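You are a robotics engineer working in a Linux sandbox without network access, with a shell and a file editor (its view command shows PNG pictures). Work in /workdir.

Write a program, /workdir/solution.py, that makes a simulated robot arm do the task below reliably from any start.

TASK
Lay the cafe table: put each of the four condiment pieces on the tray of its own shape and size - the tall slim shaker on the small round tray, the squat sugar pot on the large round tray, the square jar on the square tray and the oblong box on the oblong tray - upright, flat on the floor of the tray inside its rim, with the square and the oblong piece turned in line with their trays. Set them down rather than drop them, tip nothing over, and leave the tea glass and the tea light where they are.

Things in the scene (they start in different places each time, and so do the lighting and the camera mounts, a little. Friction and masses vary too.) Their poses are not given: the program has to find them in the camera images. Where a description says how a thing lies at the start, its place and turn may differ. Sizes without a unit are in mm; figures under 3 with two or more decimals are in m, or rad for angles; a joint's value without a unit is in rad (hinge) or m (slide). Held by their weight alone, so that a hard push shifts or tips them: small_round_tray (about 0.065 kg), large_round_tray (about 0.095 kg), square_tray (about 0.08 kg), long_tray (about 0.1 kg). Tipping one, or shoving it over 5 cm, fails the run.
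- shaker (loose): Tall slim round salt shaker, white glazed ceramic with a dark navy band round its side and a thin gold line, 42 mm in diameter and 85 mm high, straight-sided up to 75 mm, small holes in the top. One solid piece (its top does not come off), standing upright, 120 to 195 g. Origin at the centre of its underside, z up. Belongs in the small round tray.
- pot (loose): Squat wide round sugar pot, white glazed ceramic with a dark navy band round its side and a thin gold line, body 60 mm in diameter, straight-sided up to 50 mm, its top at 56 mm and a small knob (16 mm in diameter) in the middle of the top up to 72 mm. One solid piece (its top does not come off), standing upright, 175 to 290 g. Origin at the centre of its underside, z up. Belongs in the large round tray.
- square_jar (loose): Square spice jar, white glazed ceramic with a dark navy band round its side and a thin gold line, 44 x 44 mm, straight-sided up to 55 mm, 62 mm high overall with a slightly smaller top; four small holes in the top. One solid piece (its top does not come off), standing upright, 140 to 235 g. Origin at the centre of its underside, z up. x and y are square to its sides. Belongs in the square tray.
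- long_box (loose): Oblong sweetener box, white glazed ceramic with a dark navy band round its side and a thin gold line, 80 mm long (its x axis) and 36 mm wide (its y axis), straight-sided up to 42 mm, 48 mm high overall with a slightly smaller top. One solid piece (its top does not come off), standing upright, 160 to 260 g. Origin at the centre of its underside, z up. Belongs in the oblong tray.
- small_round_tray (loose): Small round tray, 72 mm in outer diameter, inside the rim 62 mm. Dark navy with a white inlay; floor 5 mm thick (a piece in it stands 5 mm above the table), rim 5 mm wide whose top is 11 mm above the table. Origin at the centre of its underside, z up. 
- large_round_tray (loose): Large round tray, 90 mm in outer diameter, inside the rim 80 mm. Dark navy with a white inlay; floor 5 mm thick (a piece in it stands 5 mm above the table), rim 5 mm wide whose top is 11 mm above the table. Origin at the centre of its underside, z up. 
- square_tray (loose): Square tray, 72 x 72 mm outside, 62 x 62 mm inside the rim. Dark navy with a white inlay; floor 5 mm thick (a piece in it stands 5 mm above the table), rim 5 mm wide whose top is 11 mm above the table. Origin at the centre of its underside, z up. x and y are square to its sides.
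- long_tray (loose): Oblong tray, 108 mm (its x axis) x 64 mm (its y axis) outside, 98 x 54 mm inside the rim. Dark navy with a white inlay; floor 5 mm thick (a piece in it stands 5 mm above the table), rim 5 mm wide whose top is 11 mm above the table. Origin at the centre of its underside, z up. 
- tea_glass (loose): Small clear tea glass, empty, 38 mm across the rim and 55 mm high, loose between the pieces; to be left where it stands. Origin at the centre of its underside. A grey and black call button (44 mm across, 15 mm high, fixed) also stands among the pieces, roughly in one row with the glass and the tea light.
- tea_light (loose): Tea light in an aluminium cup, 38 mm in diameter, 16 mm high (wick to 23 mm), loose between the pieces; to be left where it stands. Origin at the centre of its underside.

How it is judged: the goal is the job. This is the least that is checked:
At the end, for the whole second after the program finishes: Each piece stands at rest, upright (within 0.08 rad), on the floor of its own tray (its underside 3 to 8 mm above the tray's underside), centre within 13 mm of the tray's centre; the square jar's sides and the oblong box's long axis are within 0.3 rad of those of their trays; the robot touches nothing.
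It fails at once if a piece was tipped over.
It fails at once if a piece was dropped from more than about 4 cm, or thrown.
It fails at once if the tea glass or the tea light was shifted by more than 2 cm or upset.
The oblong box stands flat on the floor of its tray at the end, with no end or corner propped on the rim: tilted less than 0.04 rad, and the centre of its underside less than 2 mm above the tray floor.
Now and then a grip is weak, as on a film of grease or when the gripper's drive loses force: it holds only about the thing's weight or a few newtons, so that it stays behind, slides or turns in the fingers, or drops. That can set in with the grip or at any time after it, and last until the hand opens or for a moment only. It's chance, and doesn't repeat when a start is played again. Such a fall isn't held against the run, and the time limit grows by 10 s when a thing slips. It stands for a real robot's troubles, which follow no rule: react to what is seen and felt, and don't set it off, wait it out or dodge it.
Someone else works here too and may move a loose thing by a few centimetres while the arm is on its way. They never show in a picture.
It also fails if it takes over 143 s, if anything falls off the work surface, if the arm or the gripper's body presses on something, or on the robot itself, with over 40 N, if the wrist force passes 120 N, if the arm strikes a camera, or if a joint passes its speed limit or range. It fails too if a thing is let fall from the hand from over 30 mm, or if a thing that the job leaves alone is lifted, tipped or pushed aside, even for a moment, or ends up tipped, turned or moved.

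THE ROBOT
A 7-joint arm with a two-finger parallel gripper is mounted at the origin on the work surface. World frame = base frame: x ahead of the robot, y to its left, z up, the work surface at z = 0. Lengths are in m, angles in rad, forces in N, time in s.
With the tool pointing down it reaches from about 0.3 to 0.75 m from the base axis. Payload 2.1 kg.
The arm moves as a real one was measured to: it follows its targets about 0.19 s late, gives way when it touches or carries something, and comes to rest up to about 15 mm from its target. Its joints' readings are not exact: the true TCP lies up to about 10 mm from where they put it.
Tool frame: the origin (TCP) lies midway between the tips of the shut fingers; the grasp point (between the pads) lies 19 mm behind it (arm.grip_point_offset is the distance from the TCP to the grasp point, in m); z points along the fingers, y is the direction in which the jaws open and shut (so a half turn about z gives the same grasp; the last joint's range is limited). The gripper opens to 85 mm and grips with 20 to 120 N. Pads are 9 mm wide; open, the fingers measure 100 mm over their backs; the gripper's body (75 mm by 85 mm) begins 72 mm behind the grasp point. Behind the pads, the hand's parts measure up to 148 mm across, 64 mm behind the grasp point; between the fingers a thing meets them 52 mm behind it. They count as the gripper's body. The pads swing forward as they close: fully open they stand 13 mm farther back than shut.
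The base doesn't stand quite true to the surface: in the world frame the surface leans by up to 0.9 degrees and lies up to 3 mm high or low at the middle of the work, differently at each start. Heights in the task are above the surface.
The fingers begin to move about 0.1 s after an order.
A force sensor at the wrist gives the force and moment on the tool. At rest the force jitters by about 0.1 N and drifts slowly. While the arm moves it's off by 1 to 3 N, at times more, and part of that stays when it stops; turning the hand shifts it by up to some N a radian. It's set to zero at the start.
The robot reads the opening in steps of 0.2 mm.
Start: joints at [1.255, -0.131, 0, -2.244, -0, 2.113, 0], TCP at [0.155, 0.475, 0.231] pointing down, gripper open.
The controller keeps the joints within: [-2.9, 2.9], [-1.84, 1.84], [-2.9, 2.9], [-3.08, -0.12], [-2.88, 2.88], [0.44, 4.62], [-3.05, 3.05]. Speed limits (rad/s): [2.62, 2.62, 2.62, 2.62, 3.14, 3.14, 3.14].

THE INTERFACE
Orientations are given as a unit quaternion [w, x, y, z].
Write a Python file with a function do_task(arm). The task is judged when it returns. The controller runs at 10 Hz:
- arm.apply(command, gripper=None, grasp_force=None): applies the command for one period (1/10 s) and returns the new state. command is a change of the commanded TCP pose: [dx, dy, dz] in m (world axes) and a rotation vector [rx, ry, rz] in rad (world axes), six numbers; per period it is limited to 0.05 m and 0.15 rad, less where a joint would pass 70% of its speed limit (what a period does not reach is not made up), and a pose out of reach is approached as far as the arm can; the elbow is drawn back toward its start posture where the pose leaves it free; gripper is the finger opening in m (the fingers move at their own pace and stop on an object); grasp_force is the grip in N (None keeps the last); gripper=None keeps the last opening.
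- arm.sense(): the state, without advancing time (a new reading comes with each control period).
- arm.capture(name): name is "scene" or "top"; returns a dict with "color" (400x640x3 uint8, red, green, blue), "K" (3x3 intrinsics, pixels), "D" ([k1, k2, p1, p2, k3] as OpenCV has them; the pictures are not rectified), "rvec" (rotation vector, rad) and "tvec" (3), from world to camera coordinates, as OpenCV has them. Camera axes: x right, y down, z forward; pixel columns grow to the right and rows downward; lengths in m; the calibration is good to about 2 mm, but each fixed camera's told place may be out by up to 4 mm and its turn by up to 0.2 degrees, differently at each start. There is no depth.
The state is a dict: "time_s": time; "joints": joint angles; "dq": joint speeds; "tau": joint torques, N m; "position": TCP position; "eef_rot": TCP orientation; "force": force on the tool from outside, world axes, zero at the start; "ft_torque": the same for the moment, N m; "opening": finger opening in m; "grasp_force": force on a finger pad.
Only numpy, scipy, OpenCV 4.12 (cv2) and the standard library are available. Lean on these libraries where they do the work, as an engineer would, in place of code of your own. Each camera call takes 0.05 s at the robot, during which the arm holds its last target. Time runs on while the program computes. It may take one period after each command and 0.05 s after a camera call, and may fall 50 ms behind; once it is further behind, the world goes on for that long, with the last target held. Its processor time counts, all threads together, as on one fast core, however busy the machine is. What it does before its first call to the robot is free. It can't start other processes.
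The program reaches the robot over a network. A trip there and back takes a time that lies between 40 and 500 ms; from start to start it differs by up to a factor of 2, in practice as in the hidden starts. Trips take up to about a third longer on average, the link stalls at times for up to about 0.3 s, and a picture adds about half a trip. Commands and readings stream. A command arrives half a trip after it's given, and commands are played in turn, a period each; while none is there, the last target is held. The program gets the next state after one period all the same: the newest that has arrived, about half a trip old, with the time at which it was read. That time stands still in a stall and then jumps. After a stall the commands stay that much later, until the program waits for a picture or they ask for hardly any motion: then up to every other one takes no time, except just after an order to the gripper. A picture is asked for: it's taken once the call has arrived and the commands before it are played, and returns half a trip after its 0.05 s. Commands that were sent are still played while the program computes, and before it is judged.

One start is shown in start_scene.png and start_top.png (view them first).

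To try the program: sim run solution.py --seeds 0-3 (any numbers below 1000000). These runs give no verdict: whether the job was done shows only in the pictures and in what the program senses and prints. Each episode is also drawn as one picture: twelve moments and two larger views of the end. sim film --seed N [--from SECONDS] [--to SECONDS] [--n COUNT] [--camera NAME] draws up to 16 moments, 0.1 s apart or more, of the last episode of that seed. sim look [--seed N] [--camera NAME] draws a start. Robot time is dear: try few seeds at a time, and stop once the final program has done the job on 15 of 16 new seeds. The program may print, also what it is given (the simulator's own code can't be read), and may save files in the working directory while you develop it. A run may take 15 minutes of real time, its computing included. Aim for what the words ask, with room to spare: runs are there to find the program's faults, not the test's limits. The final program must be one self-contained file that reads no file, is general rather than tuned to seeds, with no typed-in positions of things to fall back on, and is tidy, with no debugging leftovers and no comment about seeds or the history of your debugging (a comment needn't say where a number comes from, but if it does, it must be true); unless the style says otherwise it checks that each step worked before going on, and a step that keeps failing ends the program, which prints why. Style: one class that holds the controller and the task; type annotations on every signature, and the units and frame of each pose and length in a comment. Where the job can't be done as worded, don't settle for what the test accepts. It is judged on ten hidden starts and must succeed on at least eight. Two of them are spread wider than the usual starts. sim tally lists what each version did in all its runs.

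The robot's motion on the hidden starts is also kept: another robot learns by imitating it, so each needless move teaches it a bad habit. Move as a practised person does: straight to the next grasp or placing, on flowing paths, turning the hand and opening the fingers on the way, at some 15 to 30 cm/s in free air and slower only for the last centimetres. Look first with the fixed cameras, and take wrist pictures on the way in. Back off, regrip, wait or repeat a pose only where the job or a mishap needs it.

View /workdir/start_scene.png

View /workdir/start_top.png

```bash
cd /workdir; ls -la; sim --help; sim run --help; sim look --help; sim film --help; nproc; python -V
```

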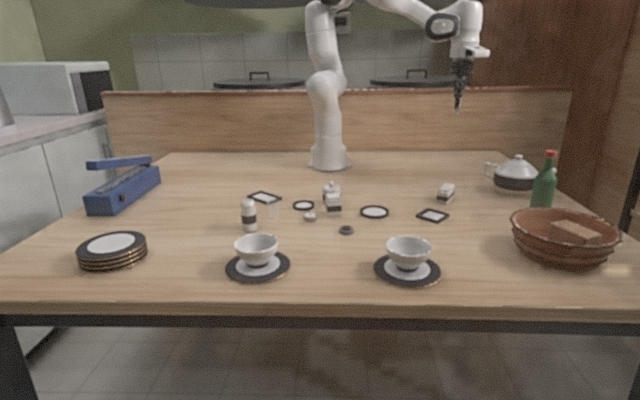

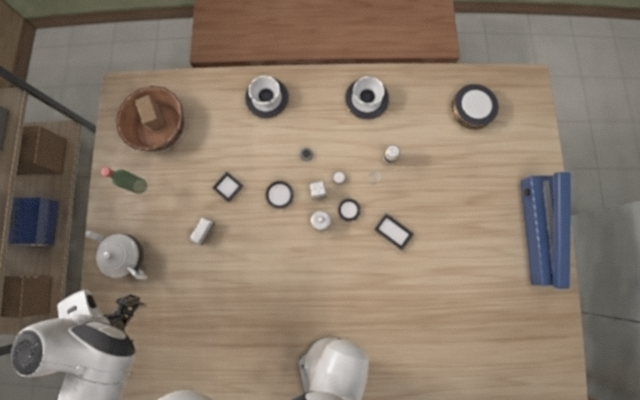

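```text
total 680
drwxr-xr-x  3 agent agent   4096 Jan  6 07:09 .
drwxr-xr-x 23 root  root    4096 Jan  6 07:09 ..
drwxr-xr-x  2 agent agent   4096 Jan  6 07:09 pics
-rw-r--r--  1 agent agent 369607 Jan  1  1970 start_scene.png
-rw-r--r--  1 agent agent 310834 Jan  1  1970 start_top.png
usage: sim [-h] {run,look,film,tally} ...

positional arguments:
  {run,look,film,tally}

options:
  -h, --help            show this help message and exit
usage: sim run [-h] [--seeds SEEDS] [--film] program

positional arguments:
  program

options:
  -h, --help     show this help message and exit
  --seeds SEEDS
  --film
usage: sim look [-h] [--seed SEED] [--camera CAMERA]

options:
  -h, --help       show this help message and exit
  --seed SEED
  --camera CAMERA
usage: sim film [-h] [--seed SEED] [--from START] [--to STOP] [--n N]
                [--camera CAMERA]

options:
  -h, --help       show this help message and exit
  --seed SEED
  --from START
  --to STOP
  --n N
  --camera CAMERA
4
Python 3.13.15
```

```bash
cd /workdir; mkdir -p data; cat > grab.py <<'E'
import pickle, time, glob, numpy as np
def do_task(arm):
    s=arm.sense()
    out={'s':s}
    for k in range(3):
        for n in ('top','scene'):
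            out[n+str(k)]=arm.capture(n)
            print(n,arm.sense()['time_s'])
    i=len(glob.glob('/workdir/data/start*.pkl'))
    pickle.dump(out,open(f'/workdir/data/start{i}.pkl','wb'))
    if i==0:
        print(s, arm.grip_point_offset,[a for a in dir(arm) if a[0]!='_'])
        for n in ('top0','scene0'): print({k:v for k,v in out[n].items() if k!='color'})
E
time sim run grab.py --seeds 0; ls data pics; time sim look --seed 1; sim look --seed 1 --camera top
```

```text
seed 0: ran (2.73 s)
  peaks (forces smoothed over 0.04 s; joint_speed as a share of its limit): {'wrist_N': 0.03, 'joint_speed': 0.0}
  printed:
    top 0.1833
    scene 0.4167
    top 0.65
    scene 0.8917
    top 1.125
    scene 1.3667
    {'time_s': 0.0, 'joints': array([ 1.25498878e+00, -1.28101573e-01,  2.15491054e-05, -2.24326621e+00,
           -2.09833676e-07,  2.11230168e+00,  2.13258205e-05]), 'dq': array([-3.11727570e-03, -1.59782387e-03, -2.82276022e-03, -8.26432830e-06,
            1.48579950e-03,  4.71344639e-03,  4.50417227e-04]), 'tau': array([ -0.08047594, -27.10196872,  -0.22115379,  23.26178607,
             0.67377775,   2.42246627,   0.07149046]), 'position': array([0.15522612, 0.47510437, 0.22998347]), 'eef_rot': array([ 0.00084166,  0.80950026,  0.58711777, -0.00115791]), 'force': array([0., 0., 0.]), 'ft_torque': array([-0.00161771, -0.0010464 , -0.0024333 ]), 'grasp_force': 0.0, 'opening': 0.085407} 0.0187 ['Unreachable', 'apply', 'capture', 'grip_point_offset', 'sense']
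    {'K': array([[367.45499383,   0.        , 321.91354348],
           [  0.        , 367.45499383, 197.17244519],
           [  0.        ,   0.        ,   1.        ]]), 'D': array([-0.07598252,  0.        ,  0.        ,  0.        ,  0.        ]), 'rvec': array([ 2.07519208, -2.12626593,  0.22530826]), 'tvec': array([0.01627905, 0.51408689, 1.06521571])}
    {'K': array([[397.2646491 ,   0.        , 321.84660942],
           [  0.        , 397.2646491 , 200.99068144],
           [  0.        ,   0.        ,   1.        ]]), 'D': array([0.03095003, 0.        , 0.        , 0.        , 0.        ]), 'rvec': array([ 1.46371855,  1.51497375, -1.00236702]), 'tvec': array([-0.00754407, -0.16309284,  1.69136079])}
1 run
data:
start0.pkl

pics:
picture: /workdir/pics/look_1.png
picture: /workdir/pics/look_2.png

real	0m4.847s
user	0m0.032s
sys	0m0.007s

real	0m2.108s
user	0m0.027s
sys	0m0.008s
```

```bash
cd /workdir; sim run grab.py --seeds 1-11 | grep -E "seed|top" | awk '{printf "%s ", $0} /seed/{print ""}'; cat > v.py <<'E'
import pickle,cv2,numpy as np,sys
def L(i): return pickle.load(open(f'data/start{i}.pkl','rb'))
if __name__=='__main__':
    ims=[cv2.resize(L(i)['top0']['color'][80:320,140:500],None,fx=1.5,fy=1.5,interpolation=cv2.INTER_CUBIC) for i in range(12)]
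    cv2.imwrite('a.png',np.vstack([np.hstack(ims[r*3:r*3+3]) for r in range(4)])[...,::-1])
    d=L(0)
    a=cv2.resize(d['top0']['color'][120:280,170:450],None,fx=5,fy=5,interpolation=cv2.INTER_CUBIC)
    b=cv2.resize(d['scene0']['color'][160:260,200:480],None,fx=5,fy=5,interpolation=cv2.INTER_CUBIC)
    cv2.imwrite('b.png',np.vstack([a,b])[...,::-1])
    for i in range(12):
        for n in ('top0','scene0'):
            c=L(i)[n];R=cv2.Rodrigues(c['rvec'])[0];print(n,(-R.T@c['tvec']).round(3),c['K'][0,0].round(1),c['D'][0].round(3),end='  ')
        print()
E
python v.py
```

View /workdir/a.png

View /workdir/b.png

```text
seed 1: ran (2.48 s) 
    top 0.15     top 0.5417     top 0.9333 seed 2: ran (3.11 s) 
    top 0.2167     top 0.8167     top 1.425 seed 3: ran (2.68 s) 
    top 0.1667     top 0.6333     top 1.0917 seed 4: ran (3.2 s) 
    top 0.2333     top 0.8667     top 1.5 seed 5: ran (2.83 s) 
    top 0.1917     top 0.7     top 1.2083 seed 6: ran (3.06 s) 
    top 0.2167     top 0.8     top 1.3833 seed 7: ran (2.48 s) 
    top 0.15     top 0.5417     top 0.9333 seed 8: ran (2.65 s) 
    top 0.1667     top 0.6167     top 1.0667 seed 9: ran (2.58 s) 
    top 0.1583     top 0.5833     top 1.0167 seed 10: ran (3.21 s) 
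    top 0.2333     top 0.8667     top 1.5083 seed 11: ran (3.03 s) 
    top 0.2167     top 0.7917     top 1.3583 top0 [ 0.268 -0.002  1.152] 367.5 -0.076  scene0 [1.627 0.041 0.489] 397.3 0.031  
top0 [0.267 0.018 1.175] 367.5 -0.076  scene0 [1.634 0.024 0.436] 397.3 0.031  
top0 [0.258 0.013 1.171] 367.5 -0.076  scene0 [1.638 0.032 0.49 ] 397.3 0.031  
top0 [0.259 0.023 1.174] 367.5 -0.076  scene0 [1.645 0.045 0.477] 397.3 0.031  
top0 [0.263 0.008 1.182] 367.5 -0.076  scene0 [1.647 0.061 0.466] 397.3 0.031  
top0 [0.262 0.015 1.163] 367.5 -0.076  scene0 [1.632 0.026 0.472] 397.3 0.031  
top0 [ 0.242 -0.005  1.155] 367.5 -0.076  scene0 [1.618 0.021 0.458] 397.3 0.031  
top0 [0.289 0.029 1.167] 367.5 -0.076  scene0 [1.661 0.044 0.442] 397.3 0.031  
top0 [0.302 0.    1.169] 367.5 -0.076  scene0 [1.633 0.037 0.47 ] 397.3 0.031  
top0 [0.272 0.023 1.178] 367.5 -0.076  scene0 [1.64  0.054 0.448] 397.3 0.031  
top0 [0.253 0.016 1.178] 367.5 -0.076  scene0 [1.619 0.064 0.477] 397.3 0.031  
top0 [0.3   0.003 1.186] 367.5 -0.076  scene0 [1.635 0.046 0.461] 397.3 0.031
```

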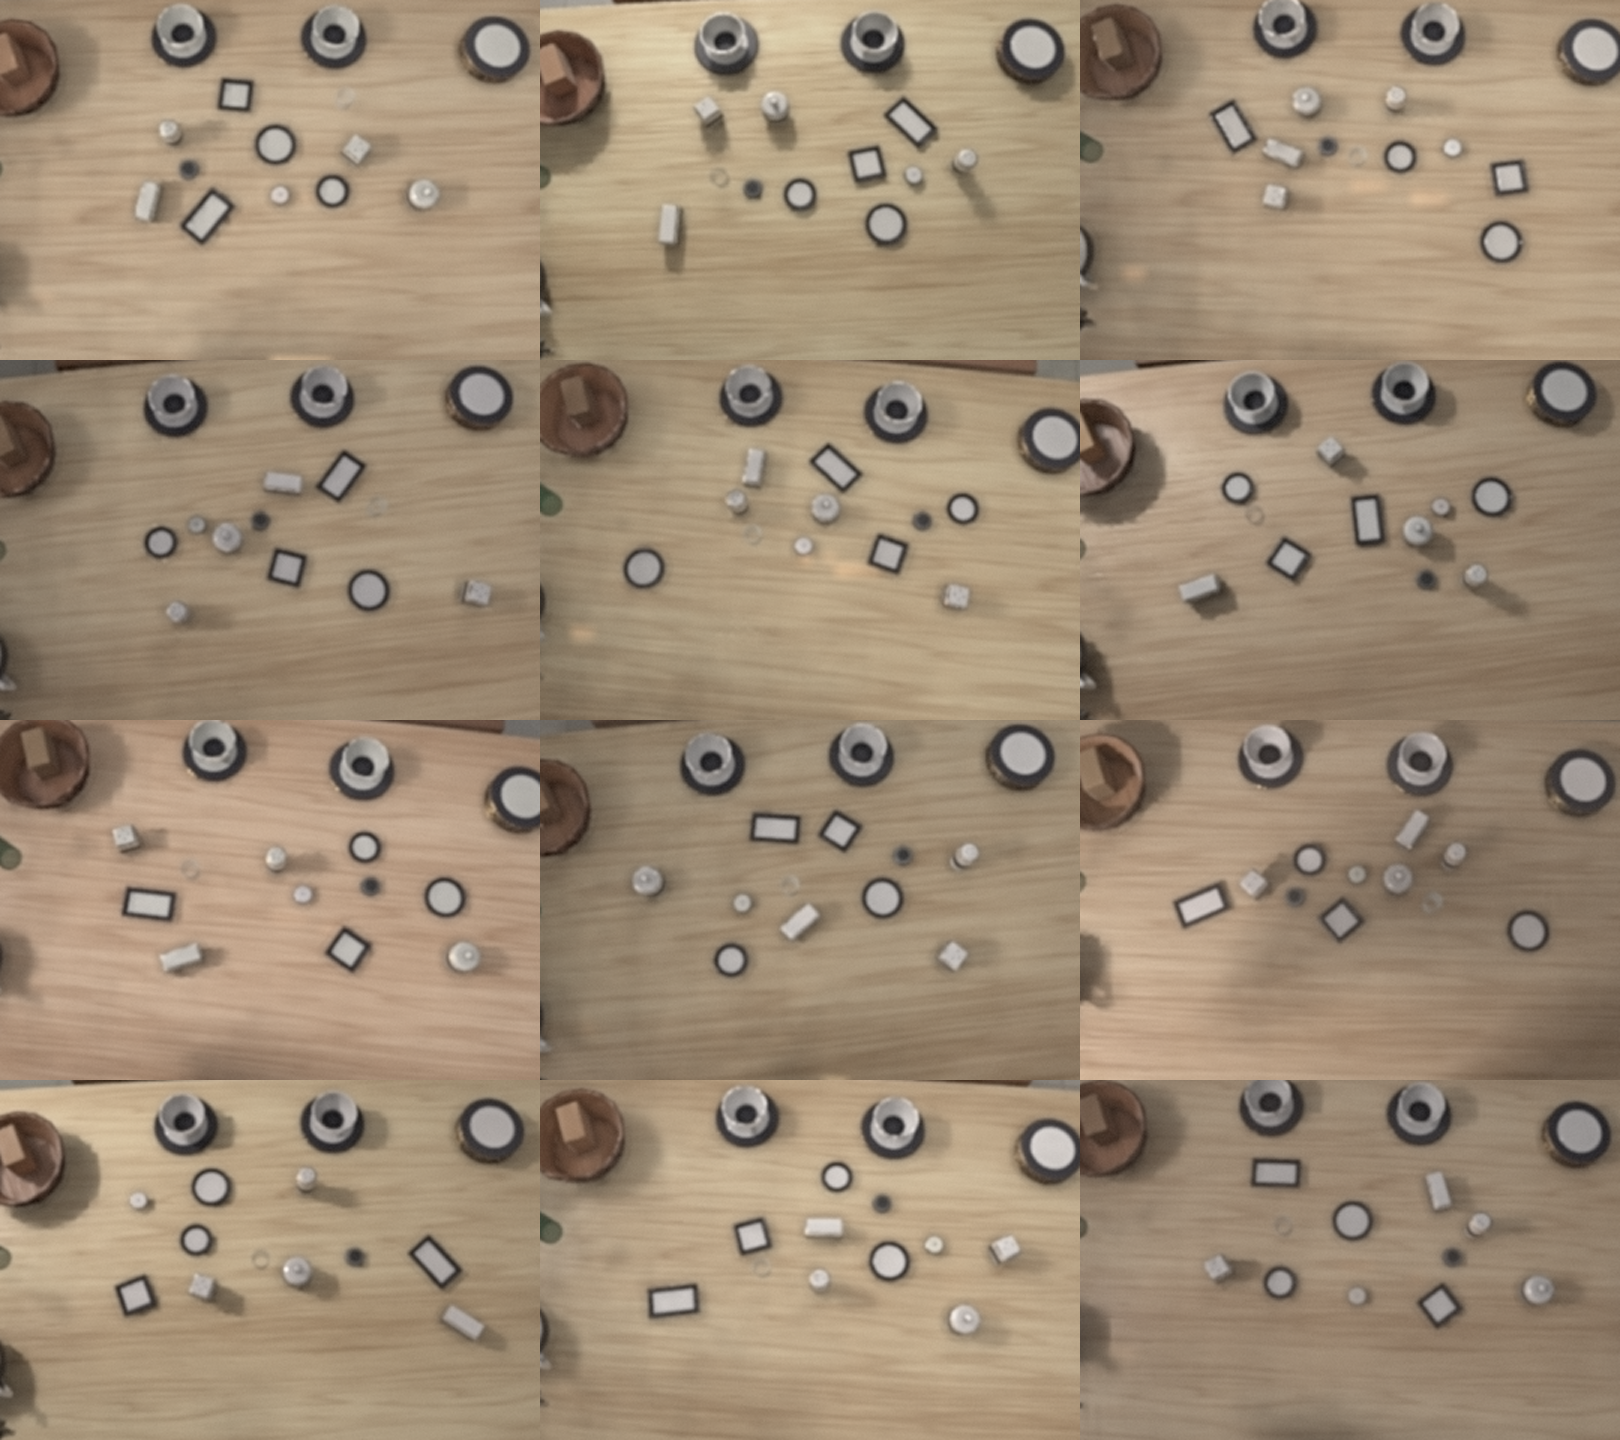

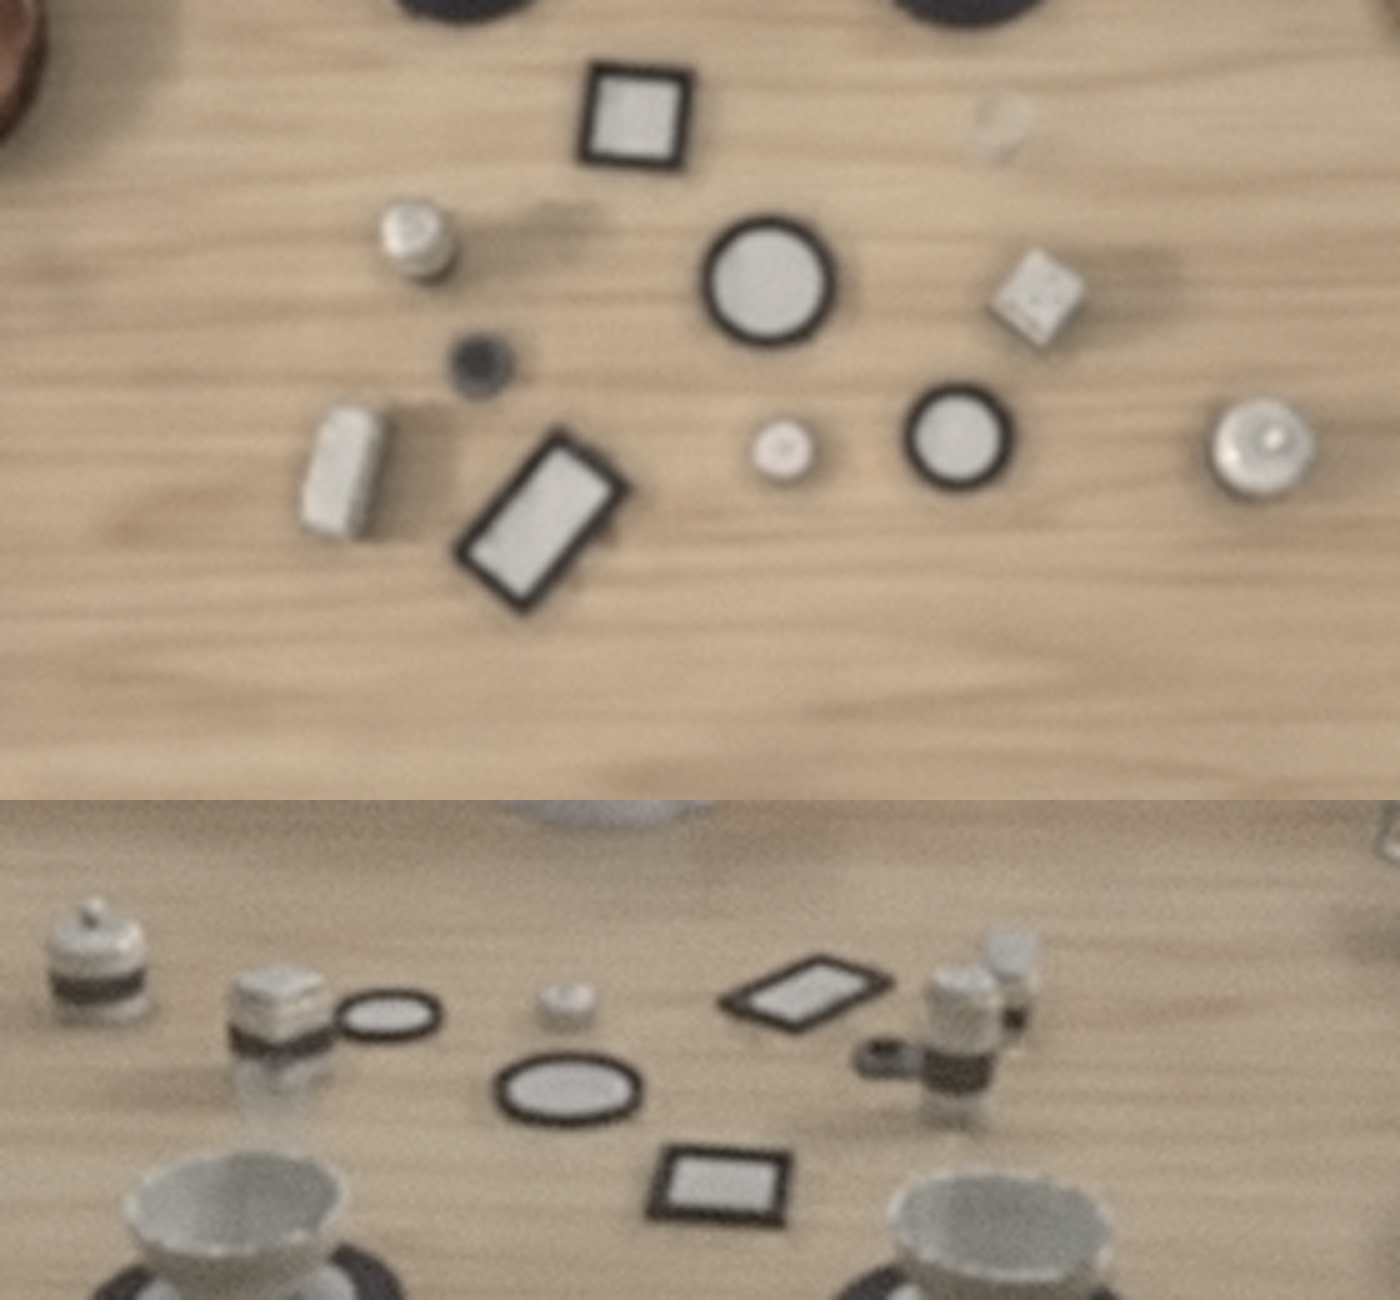

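```bash
cd /workdir; cat > exp1.py <<'E'
import pickle, glob, numpy as np
from scipy.spatial.transform import Rotation as Ro
def down(y): return Ro.from_euler('z',y)*Ro.from_euler('x',np.pi)
def do_task(arm):
    s=arm.sense(); log=[]; pics=[]
    p=s['position'].copy(); q=s['eef_rot']; R=Ro.from_quat(np.r_[q[1:],q[0]])
    yaw=np.arctan2(R.as_matrix()[1,0],R.as_matrix()[0,0]); print('yaw',yaw)
    def shot():
        pics.append(dict(s=arm.sense(),top=arm.capture('top'),scene=arm.capture('scene'),s2=arm.sense()))
    shot()
    for tgt,ty,g in [((.45,.3,.13),.6,.085),((.62,.25,.13),1.57,.07),((.6,0,.13),0,.07),((.4,0,.13),-1.2,.07),((.4,-.3,.13),0,.06),((.62,-.25,.13),-.7,0.04),((.5,-.1,.2),0,0.0),((.5,-.1,.12),0,0.085)]:
        tgt=np.array(tgt); n=int(max(np.linalg.norm(tgt-p)/.016,abs(ty-yaw)/.07,8)); p0=p.copy(); y0=yaw
        for i in range(1,n+13):
            u=min(i/n,1); u=u*u*(3-2*u); pn=p0+u*(tgt-p0); yaw=y0+u*(ty-y0); Rn=down(yaw)
            s=arm.apply(np.r_[pn-p,(Rn*R.inv()).as_rotvec()],gripper=g); p=pn; R=Rn
            log.append(dict(s,cmd=p.copy(),yaw=yaw,g=g))
        q=s['eef_rot']
        print(tgt,(1e3*(s['position']-p)).round(1),(Ro.from_quat(np.r_[q[1:],q[0]])*R.inv()).as_rotvec().round(4),s['force'].round(2),s['ft_torque'].round(3),s['joints'].round(2))
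        shot()
    i=len(glob.glob('/workdir/data/exp*.pkl'))
    pickle.dump((log,pics),open(f'/workdir/data/exp{i}.pkl','wb'))
E
sim run exp1.py --seeds 0-1; python -c "import matplotlib; print(matplotlib.__version__)"
cat > v2.py <<'E'
import pickle,cv2,numpy as np
log,pics=pickle.load(open('data/exp0.pkl','rb'))
T=[];S=[]
for p in pics:
    for n,Lst in (('top',T),('scene',S)):
        c=p[n]; uv=cv2.projectPoints(p['s2']['position'][None],c['rvec'],c['tvec'],c['K'],c['D'])[0].ravel()
        w=50 if n=='top' else 33
        im=cv2.getRectSubPix(c['color'],(2*w,2*w),(float(round(uv[0])),float(round(uv[1]-(0 if n=='top' else 18)))))
        f=500/(2*w); im=cv2.resize(im,(500,500),interpolation=cv2.INTER_CUBIC)
        cv2.circle(im,(250,int(250+(0 if n=='top' else 18*f))),3,(255,0,0),-1); Lst.append(im)
for n,Lst in (('a',T),('b',S)): cv2.imwrite(n+'.png',np.vstack([np.hstack(Lst[r*3:r*3+3]) for r in range(3)])[...,::-1])
E
python v2.py
```

View /workdir/a.png

View /workdir/b.png

```text
seed 0: ran (27.82 s)
  peaks (forces smoothed over 0.04 s; joint_speed as a share of its limit): {'wrist_N': 1.06, 'joint_speed': 0.49}
  printed:
    yaw 1.254988922256996
    [0.45 0.3  0.13] [-4.1 -5.3 -0.7] [-0.0169  0.0041 -0.0043] [ 2.77 -1.36 -0.09] [-0.    -0.108 -0.01 ] [ 0.77  0.12 -0.18 -2.23  0.01  2.33 -0.02]
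    [0.62 0.25 0.13] [-0.2 -0.4 -2.5] [ 0.0004 -0.013  -0.0147] [-1.46  0.15  0.13] [-0.027  0.046  0.001] [ 0.43  0.46 -0.05 -1.72  0.02  2.2  -1.18]
    [0.6  0.   0.13] [ 2.6  0.3 -4.9] [-0.0004  0.0175  0.0076] [ 3.99 -3.94  0.31] [-0.098 -0.189 -0.048] [ 0.17  0.31 -0.18 -1.97  0.07  2.25 -0.05]
    [0.4  0.   0.13] [-0.5  1.8 -2.4] [0.0044 0.0265 0.0075] [ 1.29 -8.46  0.08] [-0.266 -0.188 -0.076] [ 0.07 -0.25 -0.07 -2.66 -0.02  2.39  1.21]
    [ 0.4  -0.3   0.13] [-2.   0.5 -1.7] [-0.0155  0.0008 -0.0075] [ 3.84 -3.99 -0.1 ] [-0.092 -0.166 -0.046] [-0.34  0.   -0.3  -2.38 -0.02  2.39 -0.62]
    [ 0.62 -0.25  0.13] [-0.7 -0.3 -2.8] [-0.0135 -0.0088  0.0113] [ 3.23 -7.2  -0.06] [-0.191 -0.175 -0.074] [-0.3   0.46 -0.09 -1.72  0.04  2.2   0.28]
    [ 0.5 -0.1  0.2] [ 6.2  1.4 -3.2] [ 0.0049 -0.0046 -0.0161] [ 3.85 -3.77  0.11] [-0.096 -0.161 -0.039] [-0.26 -0.05  0.07 -2.24  0.01  2.2  -0.19]
    [ 0.5  -0.1   0.12] [-1.8  4.  -2.3] [ 0.0135  0.0144 -0.0168] [ 3.74 -3.82  0.13] [-0.115 -0.19  -0.045] [-0.24  0.06  0.04 -2.33  0.01  2.38 -0.19]
seed 1: ran (27.06 s)
  peaks (forces smoothed over 0.04 s; joint_speed as a share of its limit): {'wrist_N': 1.03, 'joint_speed': 0.49}
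  printed:
    yaw 1.2550083833101764
    [0.45 0.3  0.13] [-4.1 -5.3 -0.7] [-0.0167  0.0041 -0.0042] [-1.75 -0.35  0.11] [ 0.047 -0.012  0.002] [ 0.76  0.12 -0.18 -2.23  0.01  2.33 -0.02]
    [0.62 0.25 0.13] [-0.2 -0.4 -2.5] [ 0.0005 -0.0129 -0.0147] [0.52 0.64 0.04] [-0.032 -0.008 -0.004] [ 0.42  0.46 -0.05 -1.72  0.02  2.2  -1.18]
    [0.6  0.   0.13] [ 2.6  0.4 -4.9] [0.0001 0.0175 0.0074] [-3.49 -0.09  0.45] [ 0.033 -0.044 -0.021] [ 0.17  0.31 -0.18 -1.97  0.07  2.25 -0.05]
    [0.4  0.   0.13] [-0.5  1.7 -2.4] [0.0042 0.0265 0.0075] [-4.68  3.38  0.11] [ 0.05  -0.113 -0.077] [ 0.07 -0.25 -0.07 -2.66 -0.02  2.39  1.21]
    [ 0.4  -0.3   0.13] [-2.   0.5 -1.7] [-0.0155  0.0008 -0.0075] [-3.76  0.13  0.21] [ 0.052 -0.014 -0.02 ] [-0.35  0.   -0.29 -2.38 -0.02  2.39 -0.62]
    [ 0.62 -0.25  0.13] [-0.7 -0.3 -2.8] [-0.0132 -0.0089  0.0112] [-5.13  1.8  -0.02] [ 0.064 -0.04  -0.052] [-0.3   0.46 -0.09 -1.72  0.04  2.2   0.28]
    [ 0.5 -0.1  0.2] [ 6.2  1.4 -3.1] [ 0.0049 -0.0046 -0.0161] [-3.52  0.02  0.18] [ 0.028 -0.019 -0.017] [-0.26 -0.05  0.07 -2.24  0.01  2.2  -0.19]
    [ 0.5  -0.1   0.12] [-1.8  4.  -2.3] [ 0.0135  0.0144 -0.0168] [-3.47 -0.03  0.12] [ 0.018 -0.041 -0.01 ] [-0.24  0.06  0.04 -2.33  0.01  2.38 -0.19]
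seed 0 drawn, picture: /workdir/pics/film_14_0.png
seed 1 drawn, picture: /workdir/pics/film_14_1.png
2 run
Traceback (most recent call last):
  File "<string>", line 1, in <module>
    import matplotlib; print(matplotlib.__version__)
    ^^^^^^^^^^^^^^^^^
ModuleNotFoundError: No module named 'matplotlib'
```

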